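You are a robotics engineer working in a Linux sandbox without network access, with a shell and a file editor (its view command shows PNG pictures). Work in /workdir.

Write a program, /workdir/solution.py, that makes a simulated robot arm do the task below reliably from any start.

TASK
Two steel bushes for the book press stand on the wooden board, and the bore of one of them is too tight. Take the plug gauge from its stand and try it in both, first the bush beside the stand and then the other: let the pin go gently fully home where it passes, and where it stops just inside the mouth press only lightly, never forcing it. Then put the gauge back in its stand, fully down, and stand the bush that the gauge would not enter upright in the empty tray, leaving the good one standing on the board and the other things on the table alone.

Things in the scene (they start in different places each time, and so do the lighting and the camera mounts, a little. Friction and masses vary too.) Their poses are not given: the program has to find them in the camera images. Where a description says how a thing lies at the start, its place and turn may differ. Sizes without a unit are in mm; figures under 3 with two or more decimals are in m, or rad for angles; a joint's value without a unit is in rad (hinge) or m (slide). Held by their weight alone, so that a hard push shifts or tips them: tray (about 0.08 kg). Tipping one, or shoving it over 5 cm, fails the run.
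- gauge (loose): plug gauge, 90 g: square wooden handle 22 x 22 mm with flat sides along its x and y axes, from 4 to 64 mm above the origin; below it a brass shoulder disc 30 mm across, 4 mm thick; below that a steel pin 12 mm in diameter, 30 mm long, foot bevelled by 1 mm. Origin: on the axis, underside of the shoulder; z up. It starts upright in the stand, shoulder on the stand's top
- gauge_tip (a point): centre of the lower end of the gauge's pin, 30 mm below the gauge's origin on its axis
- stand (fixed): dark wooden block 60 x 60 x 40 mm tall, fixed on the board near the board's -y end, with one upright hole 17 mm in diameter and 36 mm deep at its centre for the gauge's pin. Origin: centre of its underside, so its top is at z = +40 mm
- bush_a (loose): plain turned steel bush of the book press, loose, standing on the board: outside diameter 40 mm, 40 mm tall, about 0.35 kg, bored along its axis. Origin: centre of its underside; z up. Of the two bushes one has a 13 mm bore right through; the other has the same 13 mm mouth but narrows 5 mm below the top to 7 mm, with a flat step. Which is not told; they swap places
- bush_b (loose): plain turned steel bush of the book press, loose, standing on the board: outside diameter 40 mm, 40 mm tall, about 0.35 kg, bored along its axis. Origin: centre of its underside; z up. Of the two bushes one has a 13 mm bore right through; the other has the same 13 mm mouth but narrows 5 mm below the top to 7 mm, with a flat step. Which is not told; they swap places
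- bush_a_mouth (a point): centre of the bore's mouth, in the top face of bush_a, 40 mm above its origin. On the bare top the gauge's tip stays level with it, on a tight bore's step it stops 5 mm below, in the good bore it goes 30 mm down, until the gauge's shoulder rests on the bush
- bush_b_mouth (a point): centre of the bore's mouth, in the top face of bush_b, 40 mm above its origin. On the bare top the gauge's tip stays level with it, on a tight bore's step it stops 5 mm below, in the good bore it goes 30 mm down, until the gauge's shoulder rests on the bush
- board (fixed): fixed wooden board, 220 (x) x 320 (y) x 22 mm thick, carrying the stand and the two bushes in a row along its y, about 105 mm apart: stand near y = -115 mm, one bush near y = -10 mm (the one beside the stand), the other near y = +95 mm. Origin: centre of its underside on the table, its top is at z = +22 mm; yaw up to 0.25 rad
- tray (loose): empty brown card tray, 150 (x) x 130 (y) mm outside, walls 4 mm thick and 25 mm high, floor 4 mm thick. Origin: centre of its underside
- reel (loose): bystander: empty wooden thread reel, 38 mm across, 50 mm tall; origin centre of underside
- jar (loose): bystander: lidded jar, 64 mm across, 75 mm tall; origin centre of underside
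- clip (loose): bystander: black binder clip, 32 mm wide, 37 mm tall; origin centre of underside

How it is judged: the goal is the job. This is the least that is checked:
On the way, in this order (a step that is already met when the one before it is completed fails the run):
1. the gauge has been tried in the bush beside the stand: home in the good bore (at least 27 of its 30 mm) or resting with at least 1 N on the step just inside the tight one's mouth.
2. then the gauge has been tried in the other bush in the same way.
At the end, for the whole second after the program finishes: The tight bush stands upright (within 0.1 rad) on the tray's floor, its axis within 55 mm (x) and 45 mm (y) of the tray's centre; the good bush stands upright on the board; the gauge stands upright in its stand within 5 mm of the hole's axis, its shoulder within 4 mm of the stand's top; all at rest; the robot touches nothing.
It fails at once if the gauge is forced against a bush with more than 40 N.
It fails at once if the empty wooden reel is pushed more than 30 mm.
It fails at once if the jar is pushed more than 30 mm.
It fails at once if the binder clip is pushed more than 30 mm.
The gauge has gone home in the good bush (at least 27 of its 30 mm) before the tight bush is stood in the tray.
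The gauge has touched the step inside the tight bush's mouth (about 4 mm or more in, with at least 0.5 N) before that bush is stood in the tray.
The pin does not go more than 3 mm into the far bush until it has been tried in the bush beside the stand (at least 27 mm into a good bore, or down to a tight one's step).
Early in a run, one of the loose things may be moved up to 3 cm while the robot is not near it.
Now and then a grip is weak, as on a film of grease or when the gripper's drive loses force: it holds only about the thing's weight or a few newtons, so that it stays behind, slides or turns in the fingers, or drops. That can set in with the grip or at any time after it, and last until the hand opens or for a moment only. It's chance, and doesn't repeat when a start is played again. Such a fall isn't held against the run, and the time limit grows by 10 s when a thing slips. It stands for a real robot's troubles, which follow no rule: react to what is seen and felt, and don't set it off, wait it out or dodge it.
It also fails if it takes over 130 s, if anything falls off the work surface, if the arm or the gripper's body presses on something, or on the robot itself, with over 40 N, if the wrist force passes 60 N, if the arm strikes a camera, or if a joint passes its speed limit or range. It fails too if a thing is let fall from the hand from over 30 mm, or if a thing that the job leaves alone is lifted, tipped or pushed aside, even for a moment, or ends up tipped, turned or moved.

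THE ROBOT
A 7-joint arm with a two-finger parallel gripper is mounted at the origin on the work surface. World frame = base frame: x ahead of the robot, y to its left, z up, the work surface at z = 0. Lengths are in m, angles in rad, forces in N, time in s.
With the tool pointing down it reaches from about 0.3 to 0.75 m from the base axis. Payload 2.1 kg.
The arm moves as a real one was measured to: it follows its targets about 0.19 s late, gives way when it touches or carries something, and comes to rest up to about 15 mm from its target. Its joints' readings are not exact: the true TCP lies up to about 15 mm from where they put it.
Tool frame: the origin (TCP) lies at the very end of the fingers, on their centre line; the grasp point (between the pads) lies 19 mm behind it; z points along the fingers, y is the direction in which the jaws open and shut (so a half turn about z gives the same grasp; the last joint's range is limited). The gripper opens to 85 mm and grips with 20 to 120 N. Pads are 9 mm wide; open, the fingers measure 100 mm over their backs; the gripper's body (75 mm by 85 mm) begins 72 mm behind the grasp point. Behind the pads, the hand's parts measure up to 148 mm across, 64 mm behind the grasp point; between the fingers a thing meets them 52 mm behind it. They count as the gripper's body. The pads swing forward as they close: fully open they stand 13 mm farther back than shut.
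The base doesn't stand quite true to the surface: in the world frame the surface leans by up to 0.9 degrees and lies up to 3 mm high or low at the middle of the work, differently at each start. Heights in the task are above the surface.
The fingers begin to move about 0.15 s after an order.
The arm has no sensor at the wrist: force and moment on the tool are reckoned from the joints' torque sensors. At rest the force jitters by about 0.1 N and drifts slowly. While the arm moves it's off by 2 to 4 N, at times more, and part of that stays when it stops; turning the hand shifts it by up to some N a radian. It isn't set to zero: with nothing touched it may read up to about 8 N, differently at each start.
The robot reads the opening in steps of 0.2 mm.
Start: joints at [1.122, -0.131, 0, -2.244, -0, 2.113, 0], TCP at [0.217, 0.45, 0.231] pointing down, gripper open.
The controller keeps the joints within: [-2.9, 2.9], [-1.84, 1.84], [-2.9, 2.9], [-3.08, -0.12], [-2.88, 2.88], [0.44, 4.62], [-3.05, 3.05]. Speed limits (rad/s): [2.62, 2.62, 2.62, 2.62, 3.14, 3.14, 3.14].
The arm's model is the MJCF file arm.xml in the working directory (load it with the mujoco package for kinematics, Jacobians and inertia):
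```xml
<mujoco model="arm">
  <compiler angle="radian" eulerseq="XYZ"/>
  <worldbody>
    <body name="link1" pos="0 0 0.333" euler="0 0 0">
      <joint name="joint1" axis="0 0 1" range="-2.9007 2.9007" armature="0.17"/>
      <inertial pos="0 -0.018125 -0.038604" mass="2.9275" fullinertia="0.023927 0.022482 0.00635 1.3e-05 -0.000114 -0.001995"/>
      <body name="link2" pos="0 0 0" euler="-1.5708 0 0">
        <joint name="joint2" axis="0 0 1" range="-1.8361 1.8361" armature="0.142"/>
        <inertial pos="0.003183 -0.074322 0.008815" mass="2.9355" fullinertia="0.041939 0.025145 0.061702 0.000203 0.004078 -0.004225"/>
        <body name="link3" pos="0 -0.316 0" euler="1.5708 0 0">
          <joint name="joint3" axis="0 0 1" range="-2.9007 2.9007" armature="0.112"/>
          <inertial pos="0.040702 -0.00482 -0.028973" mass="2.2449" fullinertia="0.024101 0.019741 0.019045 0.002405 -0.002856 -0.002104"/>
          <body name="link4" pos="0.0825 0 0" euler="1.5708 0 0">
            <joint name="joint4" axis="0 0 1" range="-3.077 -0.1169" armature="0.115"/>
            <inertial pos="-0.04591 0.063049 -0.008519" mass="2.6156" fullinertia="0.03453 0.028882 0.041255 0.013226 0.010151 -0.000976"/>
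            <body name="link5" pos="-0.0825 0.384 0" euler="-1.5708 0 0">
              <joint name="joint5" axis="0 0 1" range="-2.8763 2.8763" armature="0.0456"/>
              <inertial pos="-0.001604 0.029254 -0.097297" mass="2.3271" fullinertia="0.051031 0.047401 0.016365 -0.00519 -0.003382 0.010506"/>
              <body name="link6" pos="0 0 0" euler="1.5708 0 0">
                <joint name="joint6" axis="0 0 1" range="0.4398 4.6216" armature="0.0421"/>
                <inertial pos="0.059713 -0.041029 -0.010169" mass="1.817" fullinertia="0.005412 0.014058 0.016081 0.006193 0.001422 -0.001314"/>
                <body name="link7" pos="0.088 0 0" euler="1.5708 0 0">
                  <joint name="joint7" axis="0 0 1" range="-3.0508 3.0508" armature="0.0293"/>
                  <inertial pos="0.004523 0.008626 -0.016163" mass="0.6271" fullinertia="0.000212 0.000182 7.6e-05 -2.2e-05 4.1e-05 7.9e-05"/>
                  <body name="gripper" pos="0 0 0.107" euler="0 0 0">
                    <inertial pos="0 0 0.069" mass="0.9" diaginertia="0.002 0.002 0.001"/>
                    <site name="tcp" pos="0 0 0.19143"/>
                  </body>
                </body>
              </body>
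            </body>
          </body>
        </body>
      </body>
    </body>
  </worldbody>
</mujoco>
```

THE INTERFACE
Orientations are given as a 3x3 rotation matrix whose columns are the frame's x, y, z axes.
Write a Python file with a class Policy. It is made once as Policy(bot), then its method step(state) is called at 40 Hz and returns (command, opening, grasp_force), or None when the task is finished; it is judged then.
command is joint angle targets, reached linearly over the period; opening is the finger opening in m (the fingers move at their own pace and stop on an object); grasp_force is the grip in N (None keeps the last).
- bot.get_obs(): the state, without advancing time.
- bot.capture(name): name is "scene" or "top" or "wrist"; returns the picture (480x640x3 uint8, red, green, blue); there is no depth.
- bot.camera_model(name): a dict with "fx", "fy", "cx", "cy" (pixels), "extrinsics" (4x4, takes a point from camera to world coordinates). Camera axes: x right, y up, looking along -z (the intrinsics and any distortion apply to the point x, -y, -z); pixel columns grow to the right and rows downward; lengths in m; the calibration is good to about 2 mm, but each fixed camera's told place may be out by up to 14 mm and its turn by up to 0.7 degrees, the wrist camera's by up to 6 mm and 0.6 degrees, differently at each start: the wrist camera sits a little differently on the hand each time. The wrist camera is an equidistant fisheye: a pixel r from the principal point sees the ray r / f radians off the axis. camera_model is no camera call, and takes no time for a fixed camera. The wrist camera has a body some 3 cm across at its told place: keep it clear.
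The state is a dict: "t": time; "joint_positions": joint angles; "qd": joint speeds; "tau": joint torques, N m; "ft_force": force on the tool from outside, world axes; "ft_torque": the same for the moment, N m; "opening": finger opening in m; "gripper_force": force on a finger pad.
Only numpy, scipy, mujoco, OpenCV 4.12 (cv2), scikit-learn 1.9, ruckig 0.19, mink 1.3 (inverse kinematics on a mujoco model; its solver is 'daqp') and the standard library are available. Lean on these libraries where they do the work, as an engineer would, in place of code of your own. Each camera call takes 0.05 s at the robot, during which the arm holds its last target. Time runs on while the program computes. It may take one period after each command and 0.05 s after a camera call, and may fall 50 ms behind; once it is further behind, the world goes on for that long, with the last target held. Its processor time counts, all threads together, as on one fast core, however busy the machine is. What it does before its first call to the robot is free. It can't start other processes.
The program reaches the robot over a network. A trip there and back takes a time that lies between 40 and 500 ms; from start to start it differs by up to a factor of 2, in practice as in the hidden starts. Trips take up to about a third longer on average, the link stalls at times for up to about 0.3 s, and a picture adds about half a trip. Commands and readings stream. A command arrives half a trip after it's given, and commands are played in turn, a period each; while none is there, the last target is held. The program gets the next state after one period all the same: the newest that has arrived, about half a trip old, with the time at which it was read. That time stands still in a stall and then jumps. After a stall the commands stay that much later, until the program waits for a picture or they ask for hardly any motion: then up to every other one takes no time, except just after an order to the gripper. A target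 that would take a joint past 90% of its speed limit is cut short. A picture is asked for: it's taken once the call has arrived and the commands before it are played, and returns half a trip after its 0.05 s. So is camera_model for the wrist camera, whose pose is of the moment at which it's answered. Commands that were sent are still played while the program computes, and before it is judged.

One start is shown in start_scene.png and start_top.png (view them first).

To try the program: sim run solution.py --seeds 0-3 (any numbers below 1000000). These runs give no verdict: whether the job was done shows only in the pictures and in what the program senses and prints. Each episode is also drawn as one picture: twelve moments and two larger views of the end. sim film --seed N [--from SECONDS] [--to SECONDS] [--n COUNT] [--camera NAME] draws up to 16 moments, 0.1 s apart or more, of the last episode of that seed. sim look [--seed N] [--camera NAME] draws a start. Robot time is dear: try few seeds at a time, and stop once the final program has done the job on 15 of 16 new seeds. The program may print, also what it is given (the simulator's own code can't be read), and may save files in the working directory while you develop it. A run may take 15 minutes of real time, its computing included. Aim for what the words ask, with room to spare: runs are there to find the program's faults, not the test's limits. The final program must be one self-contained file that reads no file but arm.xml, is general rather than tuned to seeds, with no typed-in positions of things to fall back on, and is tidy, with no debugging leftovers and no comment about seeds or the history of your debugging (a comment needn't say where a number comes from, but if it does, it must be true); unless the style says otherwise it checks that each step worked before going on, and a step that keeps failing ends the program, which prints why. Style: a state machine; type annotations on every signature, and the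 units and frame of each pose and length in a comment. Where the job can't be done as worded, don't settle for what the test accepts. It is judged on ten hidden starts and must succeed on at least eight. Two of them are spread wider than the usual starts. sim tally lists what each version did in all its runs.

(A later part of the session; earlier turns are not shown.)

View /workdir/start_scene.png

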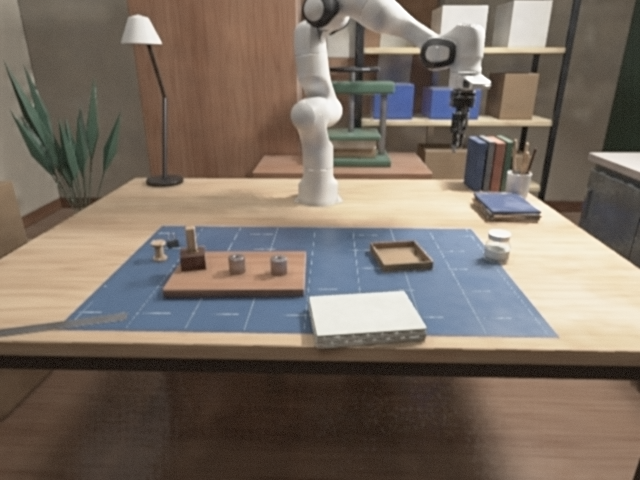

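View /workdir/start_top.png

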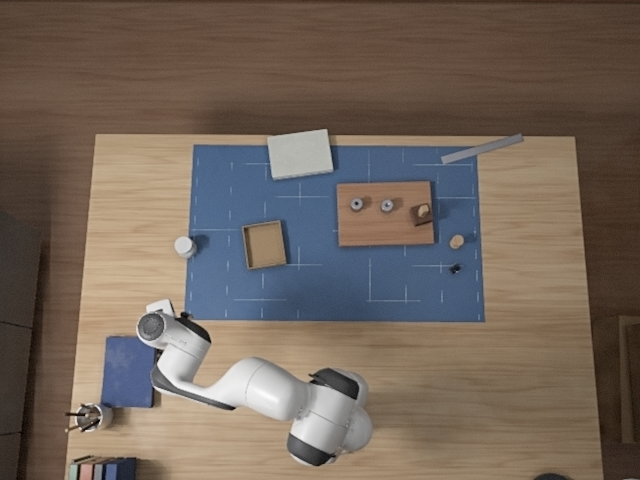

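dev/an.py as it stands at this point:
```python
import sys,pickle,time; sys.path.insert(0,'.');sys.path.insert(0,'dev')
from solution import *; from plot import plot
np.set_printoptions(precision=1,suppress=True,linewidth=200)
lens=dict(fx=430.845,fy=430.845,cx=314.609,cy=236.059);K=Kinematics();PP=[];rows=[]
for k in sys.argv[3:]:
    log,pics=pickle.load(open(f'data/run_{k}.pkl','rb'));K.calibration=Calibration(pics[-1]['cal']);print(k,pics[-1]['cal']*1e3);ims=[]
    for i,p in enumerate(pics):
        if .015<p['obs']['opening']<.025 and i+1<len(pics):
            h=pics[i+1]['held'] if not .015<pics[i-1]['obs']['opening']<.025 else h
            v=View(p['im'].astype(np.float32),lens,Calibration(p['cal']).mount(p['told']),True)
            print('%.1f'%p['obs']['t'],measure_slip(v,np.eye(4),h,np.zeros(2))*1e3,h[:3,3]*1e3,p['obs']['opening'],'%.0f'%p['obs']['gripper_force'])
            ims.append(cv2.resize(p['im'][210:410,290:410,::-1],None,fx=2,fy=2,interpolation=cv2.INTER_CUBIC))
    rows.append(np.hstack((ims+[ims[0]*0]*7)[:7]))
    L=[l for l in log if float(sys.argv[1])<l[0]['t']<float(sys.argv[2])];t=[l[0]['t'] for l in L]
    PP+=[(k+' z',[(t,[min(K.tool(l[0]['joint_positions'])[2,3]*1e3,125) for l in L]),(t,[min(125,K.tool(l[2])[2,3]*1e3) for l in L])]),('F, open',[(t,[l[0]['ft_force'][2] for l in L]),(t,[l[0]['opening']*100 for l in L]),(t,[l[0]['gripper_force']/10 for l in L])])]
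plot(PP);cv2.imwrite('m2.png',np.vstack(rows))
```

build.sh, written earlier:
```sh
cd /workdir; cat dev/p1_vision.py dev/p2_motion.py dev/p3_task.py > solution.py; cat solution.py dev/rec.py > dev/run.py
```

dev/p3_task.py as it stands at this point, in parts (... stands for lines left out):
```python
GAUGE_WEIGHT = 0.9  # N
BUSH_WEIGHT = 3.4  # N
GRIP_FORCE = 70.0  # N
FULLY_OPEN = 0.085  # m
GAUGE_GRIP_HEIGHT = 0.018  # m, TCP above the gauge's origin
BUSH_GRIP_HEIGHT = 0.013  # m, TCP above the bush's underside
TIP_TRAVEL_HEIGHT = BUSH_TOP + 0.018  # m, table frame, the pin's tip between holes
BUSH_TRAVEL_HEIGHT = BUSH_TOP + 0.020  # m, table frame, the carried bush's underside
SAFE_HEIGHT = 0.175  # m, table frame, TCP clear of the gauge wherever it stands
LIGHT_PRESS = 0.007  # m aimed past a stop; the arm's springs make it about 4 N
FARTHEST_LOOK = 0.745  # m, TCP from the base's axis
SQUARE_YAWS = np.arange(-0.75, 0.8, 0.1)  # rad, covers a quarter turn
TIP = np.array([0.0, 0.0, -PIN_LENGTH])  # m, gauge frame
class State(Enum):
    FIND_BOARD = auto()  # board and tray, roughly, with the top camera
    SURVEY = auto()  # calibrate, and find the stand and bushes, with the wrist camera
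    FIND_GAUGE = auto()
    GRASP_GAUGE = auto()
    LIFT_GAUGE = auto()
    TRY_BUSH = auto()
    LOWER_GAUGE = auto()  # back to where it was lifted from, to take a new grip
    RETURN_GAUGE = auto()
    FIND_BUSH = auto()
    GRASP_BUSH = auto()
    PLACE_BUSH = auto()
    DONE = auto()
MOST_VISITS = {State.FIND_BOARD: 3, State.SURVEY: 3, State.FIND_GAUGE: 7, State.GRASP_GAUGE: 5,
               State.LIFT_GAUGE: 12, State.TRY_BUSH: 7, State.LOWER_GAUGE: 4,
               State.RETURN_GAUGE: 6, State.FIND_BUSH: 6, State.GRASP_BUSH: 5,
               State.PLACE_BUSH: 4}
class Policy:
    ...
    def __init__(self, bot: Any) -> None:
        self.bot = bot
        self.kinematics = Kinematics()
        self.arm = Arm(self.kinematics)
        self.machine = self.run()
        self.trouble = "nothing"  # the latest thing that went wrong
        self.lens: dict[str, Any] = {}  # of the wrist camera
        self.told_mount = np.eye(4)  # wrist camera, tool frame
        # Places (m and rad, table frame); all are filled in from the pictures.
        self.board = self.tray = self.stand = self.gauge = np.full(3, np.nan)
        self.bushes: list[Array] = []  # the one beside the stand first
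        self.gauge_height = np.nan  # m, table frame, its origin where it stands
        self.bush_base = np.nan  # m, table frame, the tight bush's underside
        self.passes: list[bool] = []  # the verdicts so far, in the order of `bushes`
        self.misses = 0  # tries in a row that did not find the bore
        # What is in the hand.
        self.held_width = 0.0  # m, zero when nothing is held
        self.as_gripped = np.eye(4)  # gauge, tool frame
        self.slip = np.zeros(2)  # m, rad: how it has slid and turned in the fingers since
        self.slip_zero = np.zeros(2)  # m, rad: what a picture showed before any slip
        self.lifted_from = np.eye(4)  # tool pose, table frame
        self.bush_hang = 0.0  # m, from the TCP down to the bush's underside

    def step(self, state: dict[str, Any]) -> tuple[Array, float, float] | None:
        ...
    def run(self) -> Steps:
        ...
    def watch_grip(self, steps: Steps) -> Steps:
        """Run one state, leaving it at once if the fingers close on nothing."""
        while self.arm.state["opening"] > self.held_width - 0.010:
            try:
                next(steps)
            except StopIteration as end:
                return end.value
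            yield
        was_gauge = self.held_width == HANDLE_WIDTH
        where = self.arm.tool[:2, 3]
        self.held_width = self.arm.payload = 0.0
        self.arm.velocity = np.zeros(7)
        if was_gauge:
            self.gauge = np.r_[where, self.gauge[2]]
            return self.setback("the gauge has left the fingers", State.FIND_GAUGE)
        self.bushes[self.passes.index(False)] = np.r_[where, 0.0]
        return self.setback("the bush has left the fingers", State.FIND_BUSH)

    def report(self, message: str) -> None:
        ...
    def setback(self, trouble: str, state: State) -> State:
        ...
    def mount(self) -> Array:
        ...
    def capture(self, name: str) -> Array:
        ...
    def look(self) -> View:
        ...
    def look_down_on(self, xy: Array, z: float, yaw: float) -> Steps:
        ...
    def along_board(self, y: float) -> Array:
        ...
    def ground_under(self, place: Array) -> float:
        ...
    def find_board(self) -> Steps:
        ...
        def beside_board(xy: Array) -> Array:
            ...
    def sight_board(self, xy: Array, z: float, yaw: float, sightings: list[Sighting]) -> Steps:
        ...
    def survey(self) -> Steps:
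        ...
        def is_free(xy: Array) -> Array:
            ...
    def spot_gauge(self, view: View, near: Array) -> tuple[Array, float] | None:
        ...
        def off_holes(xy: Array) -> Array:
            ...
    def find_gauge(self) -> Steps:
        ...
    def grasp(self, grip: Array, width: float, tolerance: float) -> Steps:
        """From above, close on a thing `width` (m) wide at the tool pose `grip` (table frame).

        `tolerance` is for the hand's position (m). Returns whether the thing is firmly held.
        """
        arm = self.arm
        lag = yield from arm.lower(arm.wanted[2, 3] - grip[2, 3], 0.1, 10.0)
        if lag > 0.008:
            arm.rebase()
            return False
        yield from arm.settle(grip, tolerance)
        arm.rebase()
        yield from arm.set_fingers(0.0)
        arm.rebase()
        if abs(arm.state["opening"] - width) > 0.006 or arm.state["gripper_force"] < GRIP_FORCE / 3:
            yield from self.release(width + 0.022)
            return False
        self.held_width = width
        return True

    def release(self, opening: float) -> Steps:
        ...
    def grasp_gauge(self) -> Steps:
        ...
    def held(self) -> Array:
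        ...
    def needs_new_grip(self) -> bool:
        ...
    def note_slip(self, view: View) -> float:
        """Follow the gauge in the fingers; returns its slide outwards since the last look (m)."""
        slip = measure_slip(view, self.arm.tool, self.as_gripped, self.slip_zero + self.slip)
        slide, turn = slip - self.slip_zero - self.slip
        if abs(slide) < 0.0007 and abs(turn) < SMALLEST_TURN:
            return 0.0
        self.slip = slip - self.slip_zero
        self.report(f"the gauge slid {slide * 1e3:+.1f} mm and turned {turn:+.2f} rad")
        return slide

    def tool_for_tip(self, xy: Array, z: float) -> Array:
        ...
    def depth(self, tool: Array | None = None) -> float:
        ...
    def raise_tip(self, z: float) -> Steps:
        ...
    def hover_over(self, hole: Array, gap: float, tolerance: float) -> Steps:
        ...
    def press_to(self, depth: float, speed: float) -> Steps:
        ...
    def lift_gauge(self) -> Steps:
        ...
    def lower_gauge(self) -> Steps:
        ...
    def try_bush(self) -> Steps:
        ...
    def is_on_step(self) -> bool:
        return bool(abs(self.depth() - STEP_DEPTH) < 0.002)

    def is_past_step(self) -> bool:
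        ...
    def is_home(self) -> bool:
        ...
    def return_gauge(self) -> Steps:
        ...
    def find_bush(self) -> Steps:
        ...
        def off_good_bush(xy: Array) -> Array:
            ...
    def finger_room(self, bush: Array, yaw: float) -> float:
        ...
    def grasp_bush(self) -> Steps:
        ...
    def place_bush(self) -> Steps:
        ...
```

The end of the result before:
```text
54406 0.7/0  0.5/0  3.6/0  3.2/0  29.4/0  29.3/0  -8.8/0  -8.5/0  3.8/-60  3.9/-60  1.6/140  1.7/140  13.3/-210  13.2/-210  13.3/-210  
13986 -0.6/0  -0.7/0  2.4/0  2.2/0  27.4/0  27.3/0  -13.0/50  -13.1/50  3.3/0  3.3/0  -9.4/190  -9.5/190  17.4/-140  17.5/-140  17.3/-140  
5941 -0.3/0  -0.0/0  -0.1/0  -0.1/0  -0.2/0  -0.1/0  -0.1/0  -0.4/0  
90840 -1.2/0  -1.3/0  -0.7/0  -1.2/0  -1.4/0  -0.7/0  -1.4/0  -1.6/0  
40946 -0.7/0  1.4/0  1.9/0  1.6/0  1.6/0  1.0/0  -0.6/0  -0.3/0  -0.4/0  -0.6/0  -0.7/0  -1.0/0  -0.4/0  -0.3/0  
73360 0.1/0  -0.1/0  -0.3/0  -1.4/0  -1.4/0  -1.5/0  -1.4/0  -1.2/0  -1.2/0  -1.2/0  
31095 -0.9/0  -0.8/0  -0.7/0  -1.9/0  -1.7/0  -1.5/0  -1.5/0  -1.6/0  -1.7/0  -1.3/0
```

```bash
cd /workdir; sim run dev/run.py --seeds 7-14 | grep -v drawn
```

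```text
seed 7: ran (77.63 s, 0.42 s of it while the program computed)
  peaks (forces smoothed over 0.04 s; joint_speed as a share of its limit): {'wrist_N': 7.17, 'joint_speed': 0.56}
  printed:
    key 26032
     31.9 s  the near bush is good: 30.4 mm in, pressing 5.8 N
     43.7 s  the far bush is tight: 5.0 mm in, pressing 4.6 N
    find_board 1.2|survey 8.0|grasp_gauge 8.0|lift_gauge 2.1|try_bush 12.6|lift_gauge 2.1|try_bush 9.6|lift_gauge 1.7|return_gauge 7.4|find_gauge 3.4|find_bush 2.7|grasp_bush 5.9|place_bush 8.3|find_bush 3.0|
     76.0 s  done: the tight bush is in the tray and the gauge in its stand
seed 8: ran (66.23 s, 0.38 s of it while the program computed)
  peaks (forces smoothed over 0.04 s; joint_speed as a share of its limit): {'wrist_N': 7.29, 'joint_speed': 0.55}
  printed:
    key 96877
     24.8 s  the near bush is good: 30.5 mm in, pressing 5.7 N
     33.7 s  the far bush is tight: 5.2 mm in, pressing 5.2 N
    find_board 0.9|survey 7.4|grasp_gauge 4.0|lift_gauge 1.9|try_bush 10.7|lift_gauge 1.9|try_bush 6.9|lift_gauge 1.5|return_gauge 7.5|find_gauge 3.1|find_bush 2.6|grasp_bush 5.9|place_bush 7.6|find_bush 2.9|
     64.7 s  done: the tight bush is in the tray and the gauge in its stand
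seed 9: ran (67.3 s, 0.38 s of it while the program computed)
  peaks (forces smoothed over 0.04 s; joint_speed as a share of its limit): {'wrist_N': 6.45, 'joint_speed': 0.57}
  printed:
    key 37686
     22.5 s  the near bush is tight: 5.8 mm in, pressing 4.2 N
     34.8 s  the far bush is good: 30.7 mm in, pressing 4.1 N
    find_board 0.9|survey 7.6|grasp_gauge 4.2|lift_gauge 1.9|try_bush 8.0|lift_gauge 1.5|try_bush 10.8|lift_gauge 2.0|return_gauge 6.6|find_gauge 3.1|find_bush 2.4|grasp_bush 5.3|place_bush 8.7|find_bush 2.7|
     65.8 s  done: the tight bush is in the tray and the gauge in its stand
seed 10: ran (78.46 s, 0.41 s of it while the program computed)
  peaks (forces smoothed over 0.04 s; joint_speed as a share of its limit): {'wrist_N': 6.48, 'joint_speed': 0.57}
  printed:
    key 60288
     30.3 s  the near bush is good: 30.3 mm in, pressing 4.4 N
     42.1 s  the far bush is tight: 5.0 mm in, pressing 4.4 N
    find_board 1.3|survey 9.1|grasp_gauge 5.0|lift_gauge 2.3|try_bush 12.5|lift_gauge 2.3|try_bush 9.5|lift_gauge 1.9|return_gauge 7.7|find_gauge 3.5|find_bush 2.8|grasp_bush 6.3|place_bush 9.3|find_bush 3.2|
     76.8 s  done: the tight bush is in the tray and the gauge in its stand
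seed 11: ran (74.43 s, 0.35 s of it while the program computed)
  peaks (forces smoothed over 0.04 s; joint_speed as a share of its limit): {'wrist_N': 7.29, 'joint_speed': 0.55}
  printed:
    key 69380
     29.2 s  the near bush is good: 30.0 mm in, pressing 4.8 N
     40.3 s  the gauge slid -0.9 mm and turned +0.00 rad
     40.3 s  the far bush is tight: 3.8 mm in, pressing 6.1 N
     41.9 s  the gauge slid +1.1 mm and turned +0.00 rad
    find_board 1.1|survey 8.2|grasp_gauge 5.5|lift_gauge 2.0|try_bush 12.4|lift_gauge 2.0|try_bush 9.2|lift_gauge 1.6|return_gauge 8.4|find_gauge 3.2|find_bush 2.7|grasp_bush 5.6|place_bush 8.0|find_bush 3.0|
     72.9 s  done: the tight bush is in the tray and the gauge in its stand
seed 12: ran (80.15 s, 0.4 s of it while the program computed)
  peaks (forces smoothed over 0.04 s; joint_speed as a share of its limit): {'wrist_N': 8.9, 'joint_speed': 0.52}
  printed:
    key 13016
     27.2 s  the near bush is tight: 5.4 mm in, pressing 5.9 N
     42.4 s  the far bush is good: 30.1 mm in, pressing 6.6 N
     44.6 s  the gauge slid -1.8 mm and turned +0.00 rad
     53.1 s  the gauge slid +1.7 mm and turned +0.00 rad
    find_board 1.1|survey 8.0|grasp_gauge 6.0|lift_gauge 2.1|try_bush 10.1|lift_gauge 1.7|try_bush 13.5|lift_gauge 2.2|return_gauge 9.7|find_gauge 3.3|find_bush 2.8|grasp_bush 6.0|place_bush 9.0|find_bush 3.1|
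     78.5 s  done: the tight bush is in the tray and the gauge in its stand
seed 13: ran (77.78 s, 0.42 s of it while the program computed)
  peaks (forces smoothed over 0.04 s; joint_speed as a share of its limit): {'wrist_N': 7.65, 'joint_speed': 0.53}
  printed:
    key 96287
     29.8 s  the near bush is tight: 5.3 mm in, pressing 6.9 N
     42.4 s  the far bush is good: 29.9 mm in, pressing 5.1 N
    find_board 1.2|survey 8.1|grasp_gauge 6.1|lift_gauge 2.1|try_bush 12.4|lift_gauge 1.8|try_bush 10.8|lift_gauge 2.1|return_gauge 7.4|find_gauge 3.4|find_bush 2.9|grasp_bush 5.9|place_bush 9.1|find_bush 3.1|
     76.2 s  done: the tight bush is in the tray and the gauge in its stand
seed 14: ran (72.33 s, 0.35 s of it while the program computed)
  peaks (forces smoothed over 0.04 s; joint_speed as a share of its limit): {'wrist_N': 8.46, 'joint_speed': 0.56}
  printed:
    key 20645
       [14.5 grip 26]
     28.4 s  the gauge slid -1.1 mm and turned +0.00 rad
     28.4 s  the near bush is good: 32.0 mm in, pressing 2.4 N
     38.8 s  the gauge slid -1.1 mm and turned +0.00 rad
     38.8 s  the far bush is tight: 7.0 mm in, pressing 2.3 N
     47.3 s  the gauge slid +0.7 mm and turned +0.00 rad
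    find_board 0.9|survey 7.7|grasp_gauge 5.4|lift_gauge 2.0|try_bush 12.4|lift_gauge 2.0|try_bush 8.3|lift_gauge 1.6|return_gauge 8.0|find_gauge 3.2|find_bush 2.6|grasp_bush 5.7|place_bush 8.1|find_bush 2.8|
     70.8 s  done: the tight bush is in the tray and the gauge in its stand
8 run
```

```bash
cd /workdir; python dev/an.py 12 46 20645 69380 13016
```

View /workdir/m.png

View /workdir/m2.png

```text
20645 [  5.1  -2.7  -0.7  12.1  -0.2  -0.7  -8.6 -10.7  -2.7   2.9  -0.    5.    0.7  -4.2]
14.0 [-1.1  0. ] [-0.7  0.  19.2] 0.020412000000000003 68
16.0 [-1.  0.] [-0.7  0.  19.2] 0.021735 16
18.1 [-1.  0.] [-0.7  0.  19.2] 0.021735 16
25.3 [-1.3  0. ] [-0.7  0.  19.2] 0.021735 16
28.4 [-2.2  0. ] [-0.7  0.  19.2] 0.021735 16
30.4 [-1.8  0. ] [-0.7  0.  19.2] 0.021735 16
32.5 [-1.8  0. ] [-0.7  0.  19.2] 0.021735 16
38.8 [ -2. -40.] [-0.7  0.  19.2] 0.021735 16
40.4 [ -2.1 -40. ] [-0.7  0.  19.2] 0.021735 16
47.3 [-2.4  0. ] [-0.7  0.  19.2] 0.021735 16
69380 [ 4.  -0.3 -1.2 10.2  1.6 -5.  -8.  -7.7 -3.4  2.7 -0.1 -5.  -5.5 -1.3]
14.7 [-0.2  0. ] [-0.5  0.  19.4] 0.020412000000000003 68
16.8 [-0.2  0. ] [-0.5  0.  19.4] 0.020412000000000003 68
18.9 [0.1 0. ] [-0.5  0.  19.4] 0.020412000000000003 68
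26.2 [-0.2  0. ] [-0.5  0.  19.4] 0.020412000000000003 68
29.2 [-0.2  0. ] [-0.5  0.  19.4] 0.020412000000000003 69
31.1 [0.1 0. ] [-0.5  0.  19.4] 0.020412000000000003 69
33.3 [0.1 0. ] [-0.5  0.  19.4] 0.020412000000000003 69
40.3 [-1.1  0. ] [-0.5  0.  19.4] 0.020412000000000003 69
41.9 [0.1 0. ] [-0.5  0.  19.4] 0.020412000000000003 69
49.3 [-0.2  0. ] [-0.5  0.  19.4] 0.020412000000000003 69
13016 [  5.7  -0.6  -1.2  15.   -0.3   1.6  -7.9 -12.7   1.5   1.3   0.1   4.4  -2.2   0.6]
15.0 [-1.1  0. ] [-0.6  0.  19.8] 0.020223 68
17.1 [-1.2  0. ] [-0.6  0.  19.8] 0.020223 68
19.4 [-1.  0.] [-0.6  0.  19.8] 0.020223 68
27.2 [-1.3  0. ] [-0.6  0.  19.8] 0.020223 69
29.0 [-1.2  0. ] [-0.6  0.  19.8] 0.020223 69
31.2 [-1.1  0. ] [-0.6  0.  19.8] 0.020223 69
39.3 [-1.2  0. ] [-0.6  0.  19.8] 0.020223 68
42.4 [-1.2  0. ] [-0.6  0.  19.8] 0.020223 69
44.6 [-2.9  0. ] [-0.6  0.  19.8] 0.020223 68
53.1 [-1.2  0. ] [-0.6  0.  19.8] 0.020223 69
```

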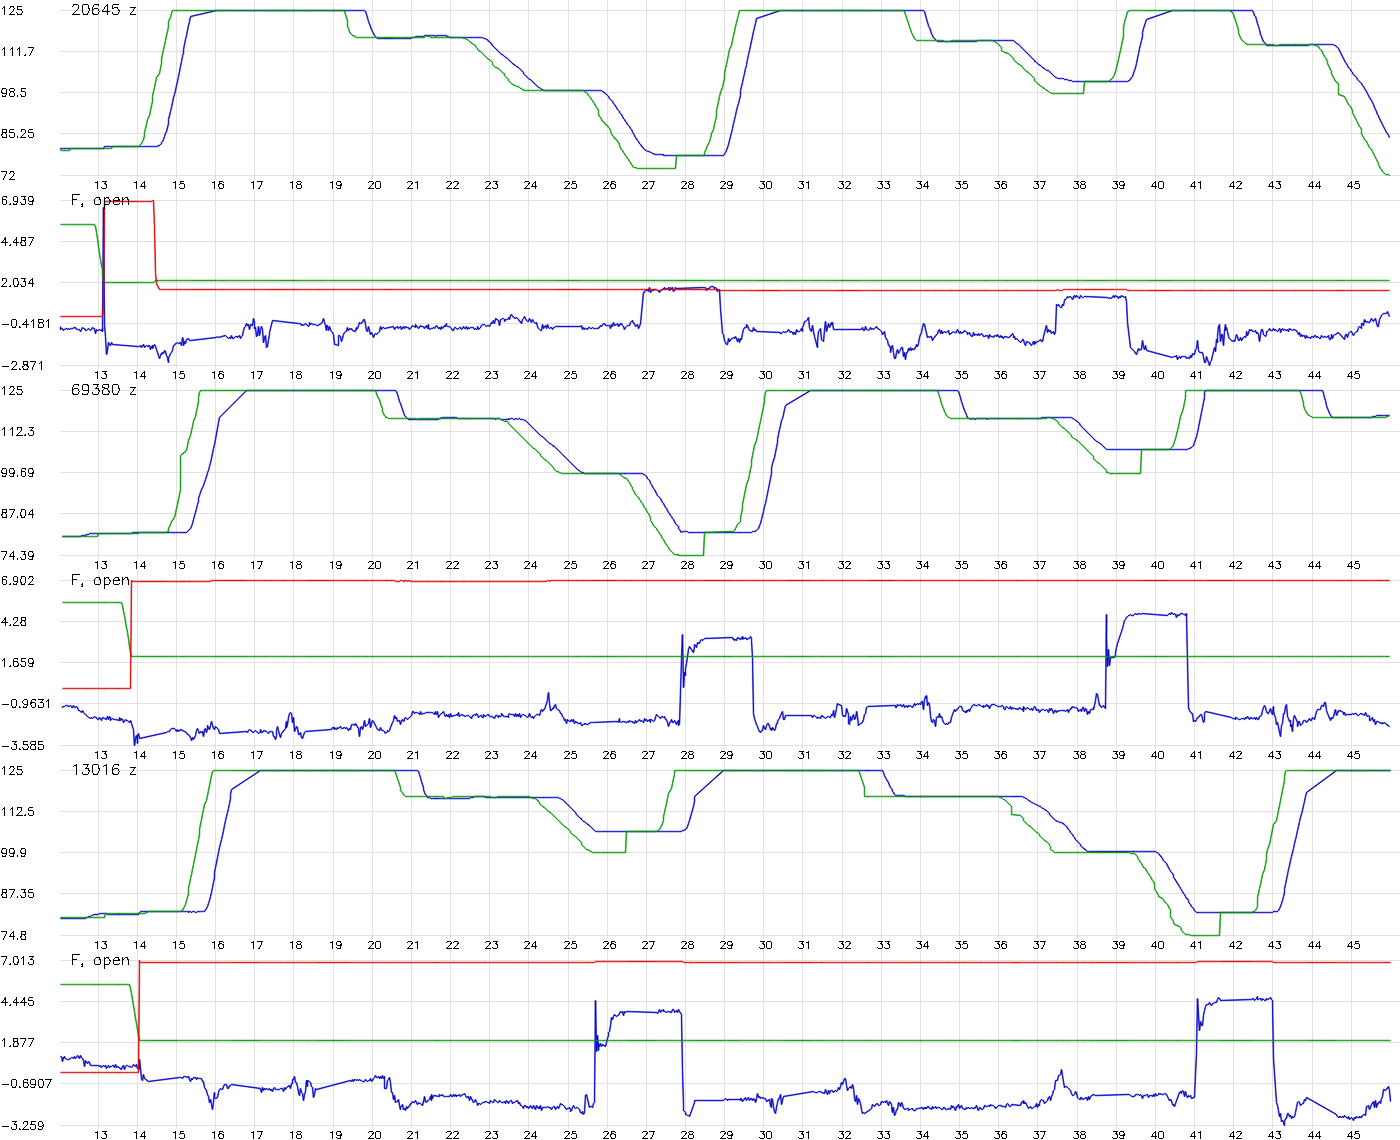

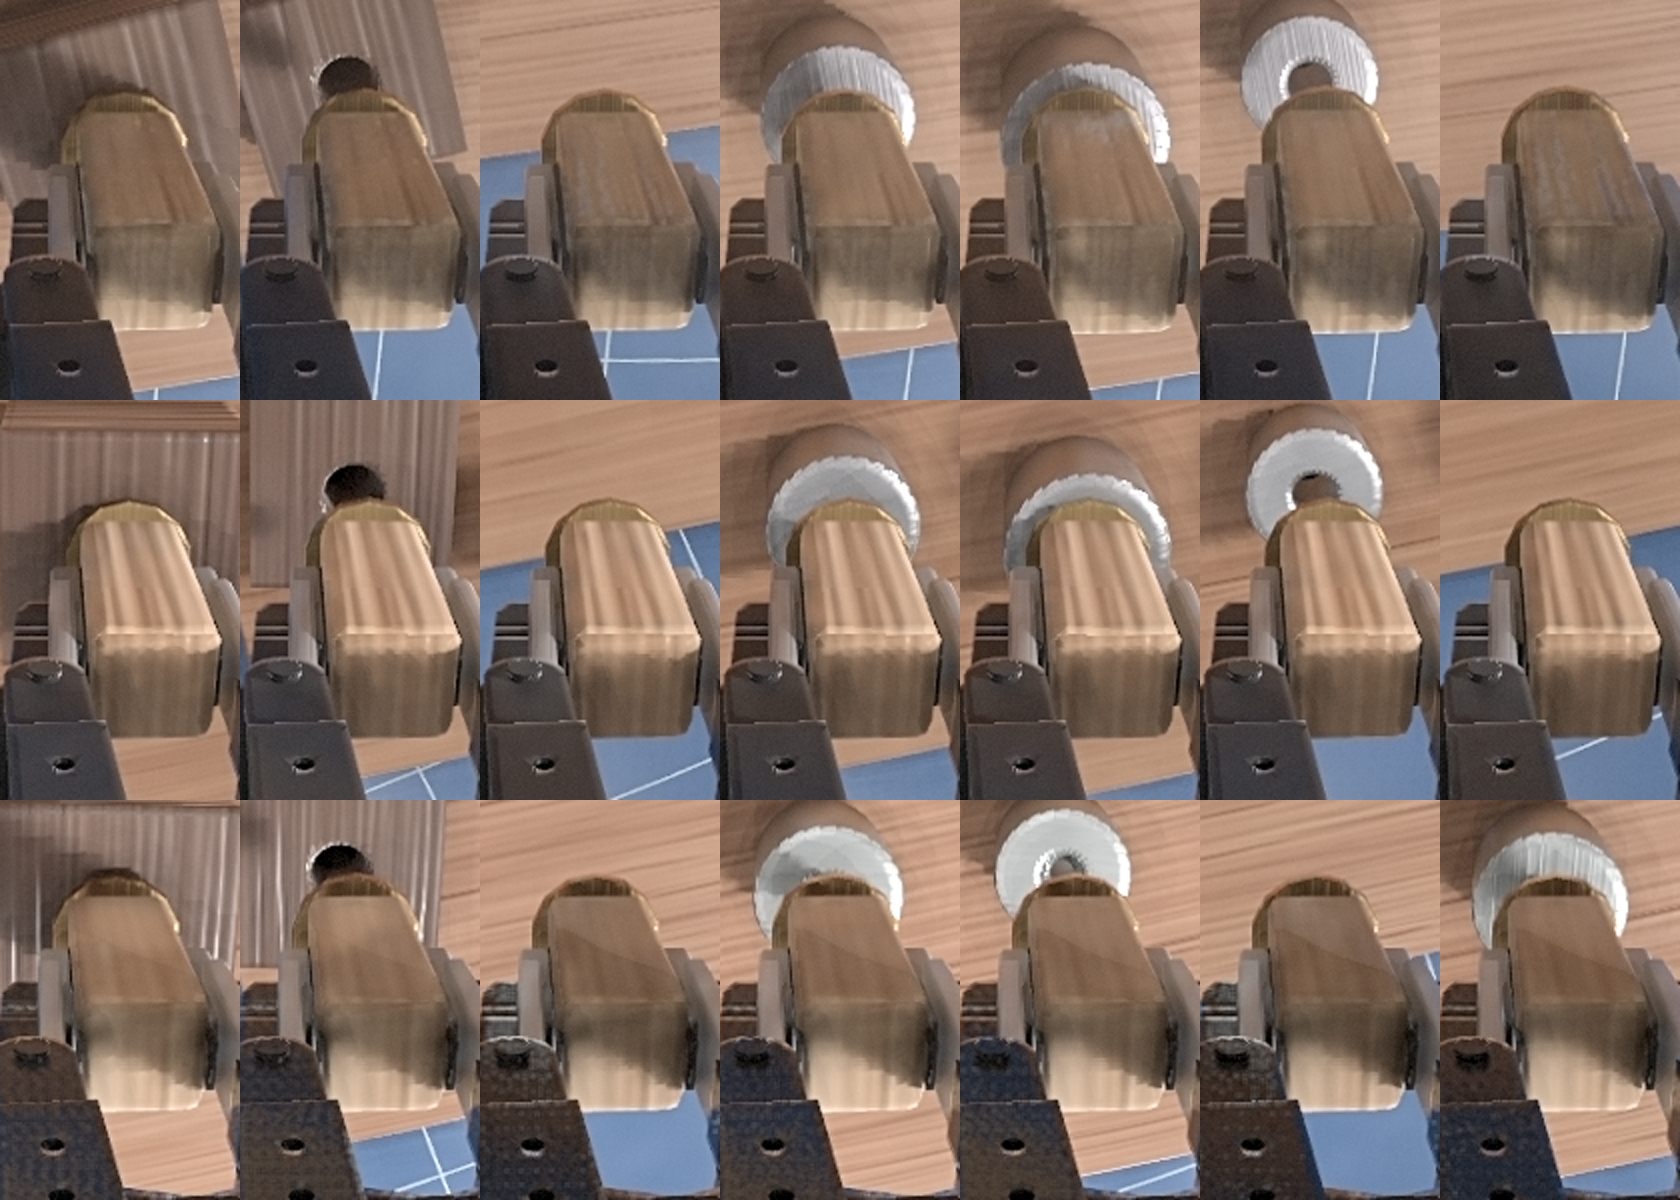

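```bash
cd /workdir; python - <<'E'
def rep(s,a,b):
    assert a in s,a
    return s.replace(a,b)
s=open('dev/p3_task.py').read()
s=rep(s,'''        self.as_gripped = np.eye(4)''','''        self.was_weak = False  # whether the pads' force has sagged since the fingers closed
        self.as_gripped = np.eye(4)''')
s=rep(s,'''self.held_width - 0.010:
            try:''','''self.held_width - 0.010:
            self.was_weak |= self.arm.state["gripper_force"] < 0.75 * GRIP_FORCE
            try:''')
s=rep(s,'''        self.held_width = width
''','''        self.held_width, self.was_weak = width, False
''')
s=rep(s,'''        if abs(slide) < 0.0007 and abs(turn) < SMALLEST_TURN:
''','''        # An edge in the background can mimic a small slide, so that needs a felt cause.
        if abs(slide) < (0.0007 if self.was_weak else 0.003) and abs(turn) < SMALLEST_TURN:
''')
s=rep(s,'''        return bool(abs(self.depth() - STEP_DEPTH) < 0.002)
''','''        return bool(self.depth() > STEP_DEPTH - 0.002) and not self.is_past_step()
''')
open('dev/p3_task.py','w').write(s)
E
sh dev/build.sh; cat > dev/inj.py <<'E'
_R=Policy
class Policy(_R):
    """FAULTS: (state, visit, delay, duration) open the fingers; or (state, visit, 'off', dx, dy)."""
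    def watch_grip(s,steps):
        s.vis=getattr(s,'vis',Counter());s.vis[steps.__name__]+=1;s.cur=(steps.__name__,s.vis[steps.__name__]);s.tick=0
        return (yield from super().watch_grip(steps))
    def hover_over(s,hole,gap,tol):
        for f in FAULTS:
            if f[:2]==s.cur and f[2]=='off': hole=hole+[f[3],f[4],0];print('   INJECT',f)
        yield from super().hover_over(hole,gap,tol)
    def step(s,st):
        r=super().step(st);s.tick+=1
        for f in FAULTS:
            if f[:2]==s.cur and f[2]!='off' and s.tick==int(f[2]*40)+1: s.until=int(f[3]*40);print('   INJECT',f)
        if r and getattr(s,'until',0)>0:
            s.until-=1
            if s.held_width: return r[0],s.held_width+.003,r[2]
        return r
E
mk(){ (cat dev/run.py; echo "FAULTS=$2"; cat dev/inj.py) > dev/f_$1.py; }
mk a "[('lift_gauge',1,0,1.5),('try_bush',1,'off',.003,0),('place_bush',1,.7,.6)]"
mk b "[('lift_gauge',2,0,1.2),('return_gauge',1,'off',.002,.005),('grasp_bush',1,4.0,2)]"
mk c "[('try_bush',1,.8,.8),('try_bush',2,'off',0,-.003)]"
mk d "[('lift_gauge',2,0,1.2),('place_bush',1,1.3,.6)]"
sim run dev/f_a.py --seeds 8; sim run dev/f_b.py --seeds 9;  sim run dev/f_c.py --seeds 15; sim run dev/f_d.py --seeds 8
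```

```text
seed 8: ran (86.83 s, 0.42 s of it while the program computed)
  peaks (forces smoothed over 0.04 s; joint_speed as a share of its limit): {'wrist_N': 6.12, 'joint_speed': 0.55}
  printed:
    key 96877
       INJECT ('lift_gauge', 1, 0, 1.5)
       [12.8 grip 41]
     14.2 s  the gauge slid +16.7 mm and turned -0.19 rad
     14.2 s  the gauge needs a new grip -> RETURN_GAUGE
     14.8 s  the gauge has left the fingers -> FIND_GAUGE
       INJECT ('try_bush', 1, 'off', 0.003, 0)
     31.3 s  the pin stopped 0.6 mm in; feeling for the bore
     36.1 s  the pin is neither home nor on a step: 0.5 mm in, pressing 5.3 N -> LIFT_GAUGE
     47.7 s  the near bush is good: 30.4 mm in, pressing 5.1 N
     56.7 s  the far bush is tight: 5.1 mm in, pressing 5.7 N
       INJECT ('place_bush', 1, 0.7, 0.6)
       [77.8 grip 14]
     79.0 s  the bush has left the fingers -> FIND_BUSH
     85.3 s  giving up in FIND_BUSH: the tight bush is not seen standing; it may have fallen over
seed 8 drawn, picture: /workdir/pics/film_22_8.png
1 run
seed 9: ran (93.72 s, 0.39 s of it while the program computed)
  peaks (forces smoothed over 0.04 s; joint_speed as a share of its limit): {'wrist_N': 6.38, 'joint_speed': 0.57}
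  printed:
    key 37686
       [12.6 grip 11]
     14.5 s  the gauge slid +27.8 mm and turned -0.11 rad
     14.5 s  the gauge needs a new grip -> RETURN_GAUGE
     14.5 s  the gauge has left the fingers -> FIND_GAUGE
       INJECT ('lift_gauge', 2, 0, 1.2)
       [21.8 grip 9]
     23.3 s  the gauge slid +11.7 mm and turned -0.25 rad
     23.3 s  the gauge needs a new grip -> RETURN_GAUGE
     23.3 s  the gauge has left the fingers -> FIND_GAUGE
     39.6 s  the near bush is tight: 5.8 mm in, pressing 4.5 N
     51.5 s  the far bush is good: 30.7 mm in, pressing 5.4 N
       INJECT ('grasp_bush', 1, 4.0, 2)
       [70.1 grip 0]
     72.2 s  the bush has left the fingers -> FIND_BUSH
    find_board 0.9|survey 7.5|grasp_gauge 4.2|lift_gauge 1.9|return_gauge 0.0|find_gauge 2.9|grasp_gauge 4.0|lift_gauge 1.9|return_gauge 0.0|find_gauge 2.8|grasp_gauge 4.0|lift_gauge 1.9|try_bush 7.6|lift_gauge 1.4|try_bush 10.4|lift_gauge 1.9|return_gauge 6.7|find_gauge 3.1|find_bush 2.5|grasp_bush 5.7|place_bush 0.9|find_bush 2.4|grasp_bush 6.2|place_bush 8.6|find_bush 2.8|
     92.2 s  done: the tight bush is in the tray and the gauge in its stand
seed 9 drawn, picture: /workdir/pics/film_23_9.png
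1 run
seed 15: ran (27.47 s, 0.52 s of it while the program computed)
  peaks (forces smoothed over 0.04 s; joint_speed as a share of its limit): {'wrist_N': 2.54, 'joint_speed': 0.56}
  printed:
    key 28742
       [13.1 grip 30]
     14.9 s  the gauge slid -2.0 mm and turned +0.00 rad
       INJECT ('try_bush', 1, 0.8, 0.8)
     16.9 s  the gauge slid +34.6 mm and turned -0.24 rad
     16.9 s  the gauge slipped on the way -> RETURN_GAUGE
     17.6 s  the gauge has left the fingers -> FIND_GAUGE
     25.9 s  giving up in FIND_GAUGE: the gauge is not standing anywhere; it may have fallen over
seed 15 drawn, picture: /workdir/pics/film_24_15.png
1 run
seed 8: ran (70.5 s, 0.36 s of it while the program computed)
  peaks (forces smoothed over 0.04 s; joint_speed as a share of its limit): {'wrist_N': 6.46, 'joint_speed': 0.55}
  printed:
    key 96877
     25.4 s  the near bush is good: 30.4 mm in, pressing 5.6 N
       INJECT ('lift_gauge', 2, 0, 1.2)
       [25.9 grip 0]
     27.5 s  the gauge slid +48.7 mm and turned +0.00 rad
     27.5 s  the gauge slid while being lifted -> LOWER_GAUGE
     27.5 s  the gauge has left the fingers -> FIND_GAUGE
     43.0 s  the far bush is tight: 4.8 mm in, pressing 4.6 N
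       INJECT ('place_bush', 1, 1.3, 0.6)
       [65.3 grip 0]
     66.0 s  the bush has left the fingers -> FIND_BUSH
    find_board 0.9|survey 7.4|grasp_gauge 3.9|lift_gauge 1.9|try_bush 11.3|lift_gauge 2.0|lower_gauge 0.0|find_gauge 2.9|grasp_gauge 3.8|lift_gauge 1.9|try_bush 6.9|lift_gauge 1.4|return_gauge 7.5|find_gauge 3.1|find_bush 2.6|grasp_bush 5.3|place_bush 3.0|find_bush 2.9|
     69.0 s  done: the tight bush is in the tray and the gauge in its stand
seed 8 drawn, picture: /workdir/pics/film_25_8.png
1 run
```

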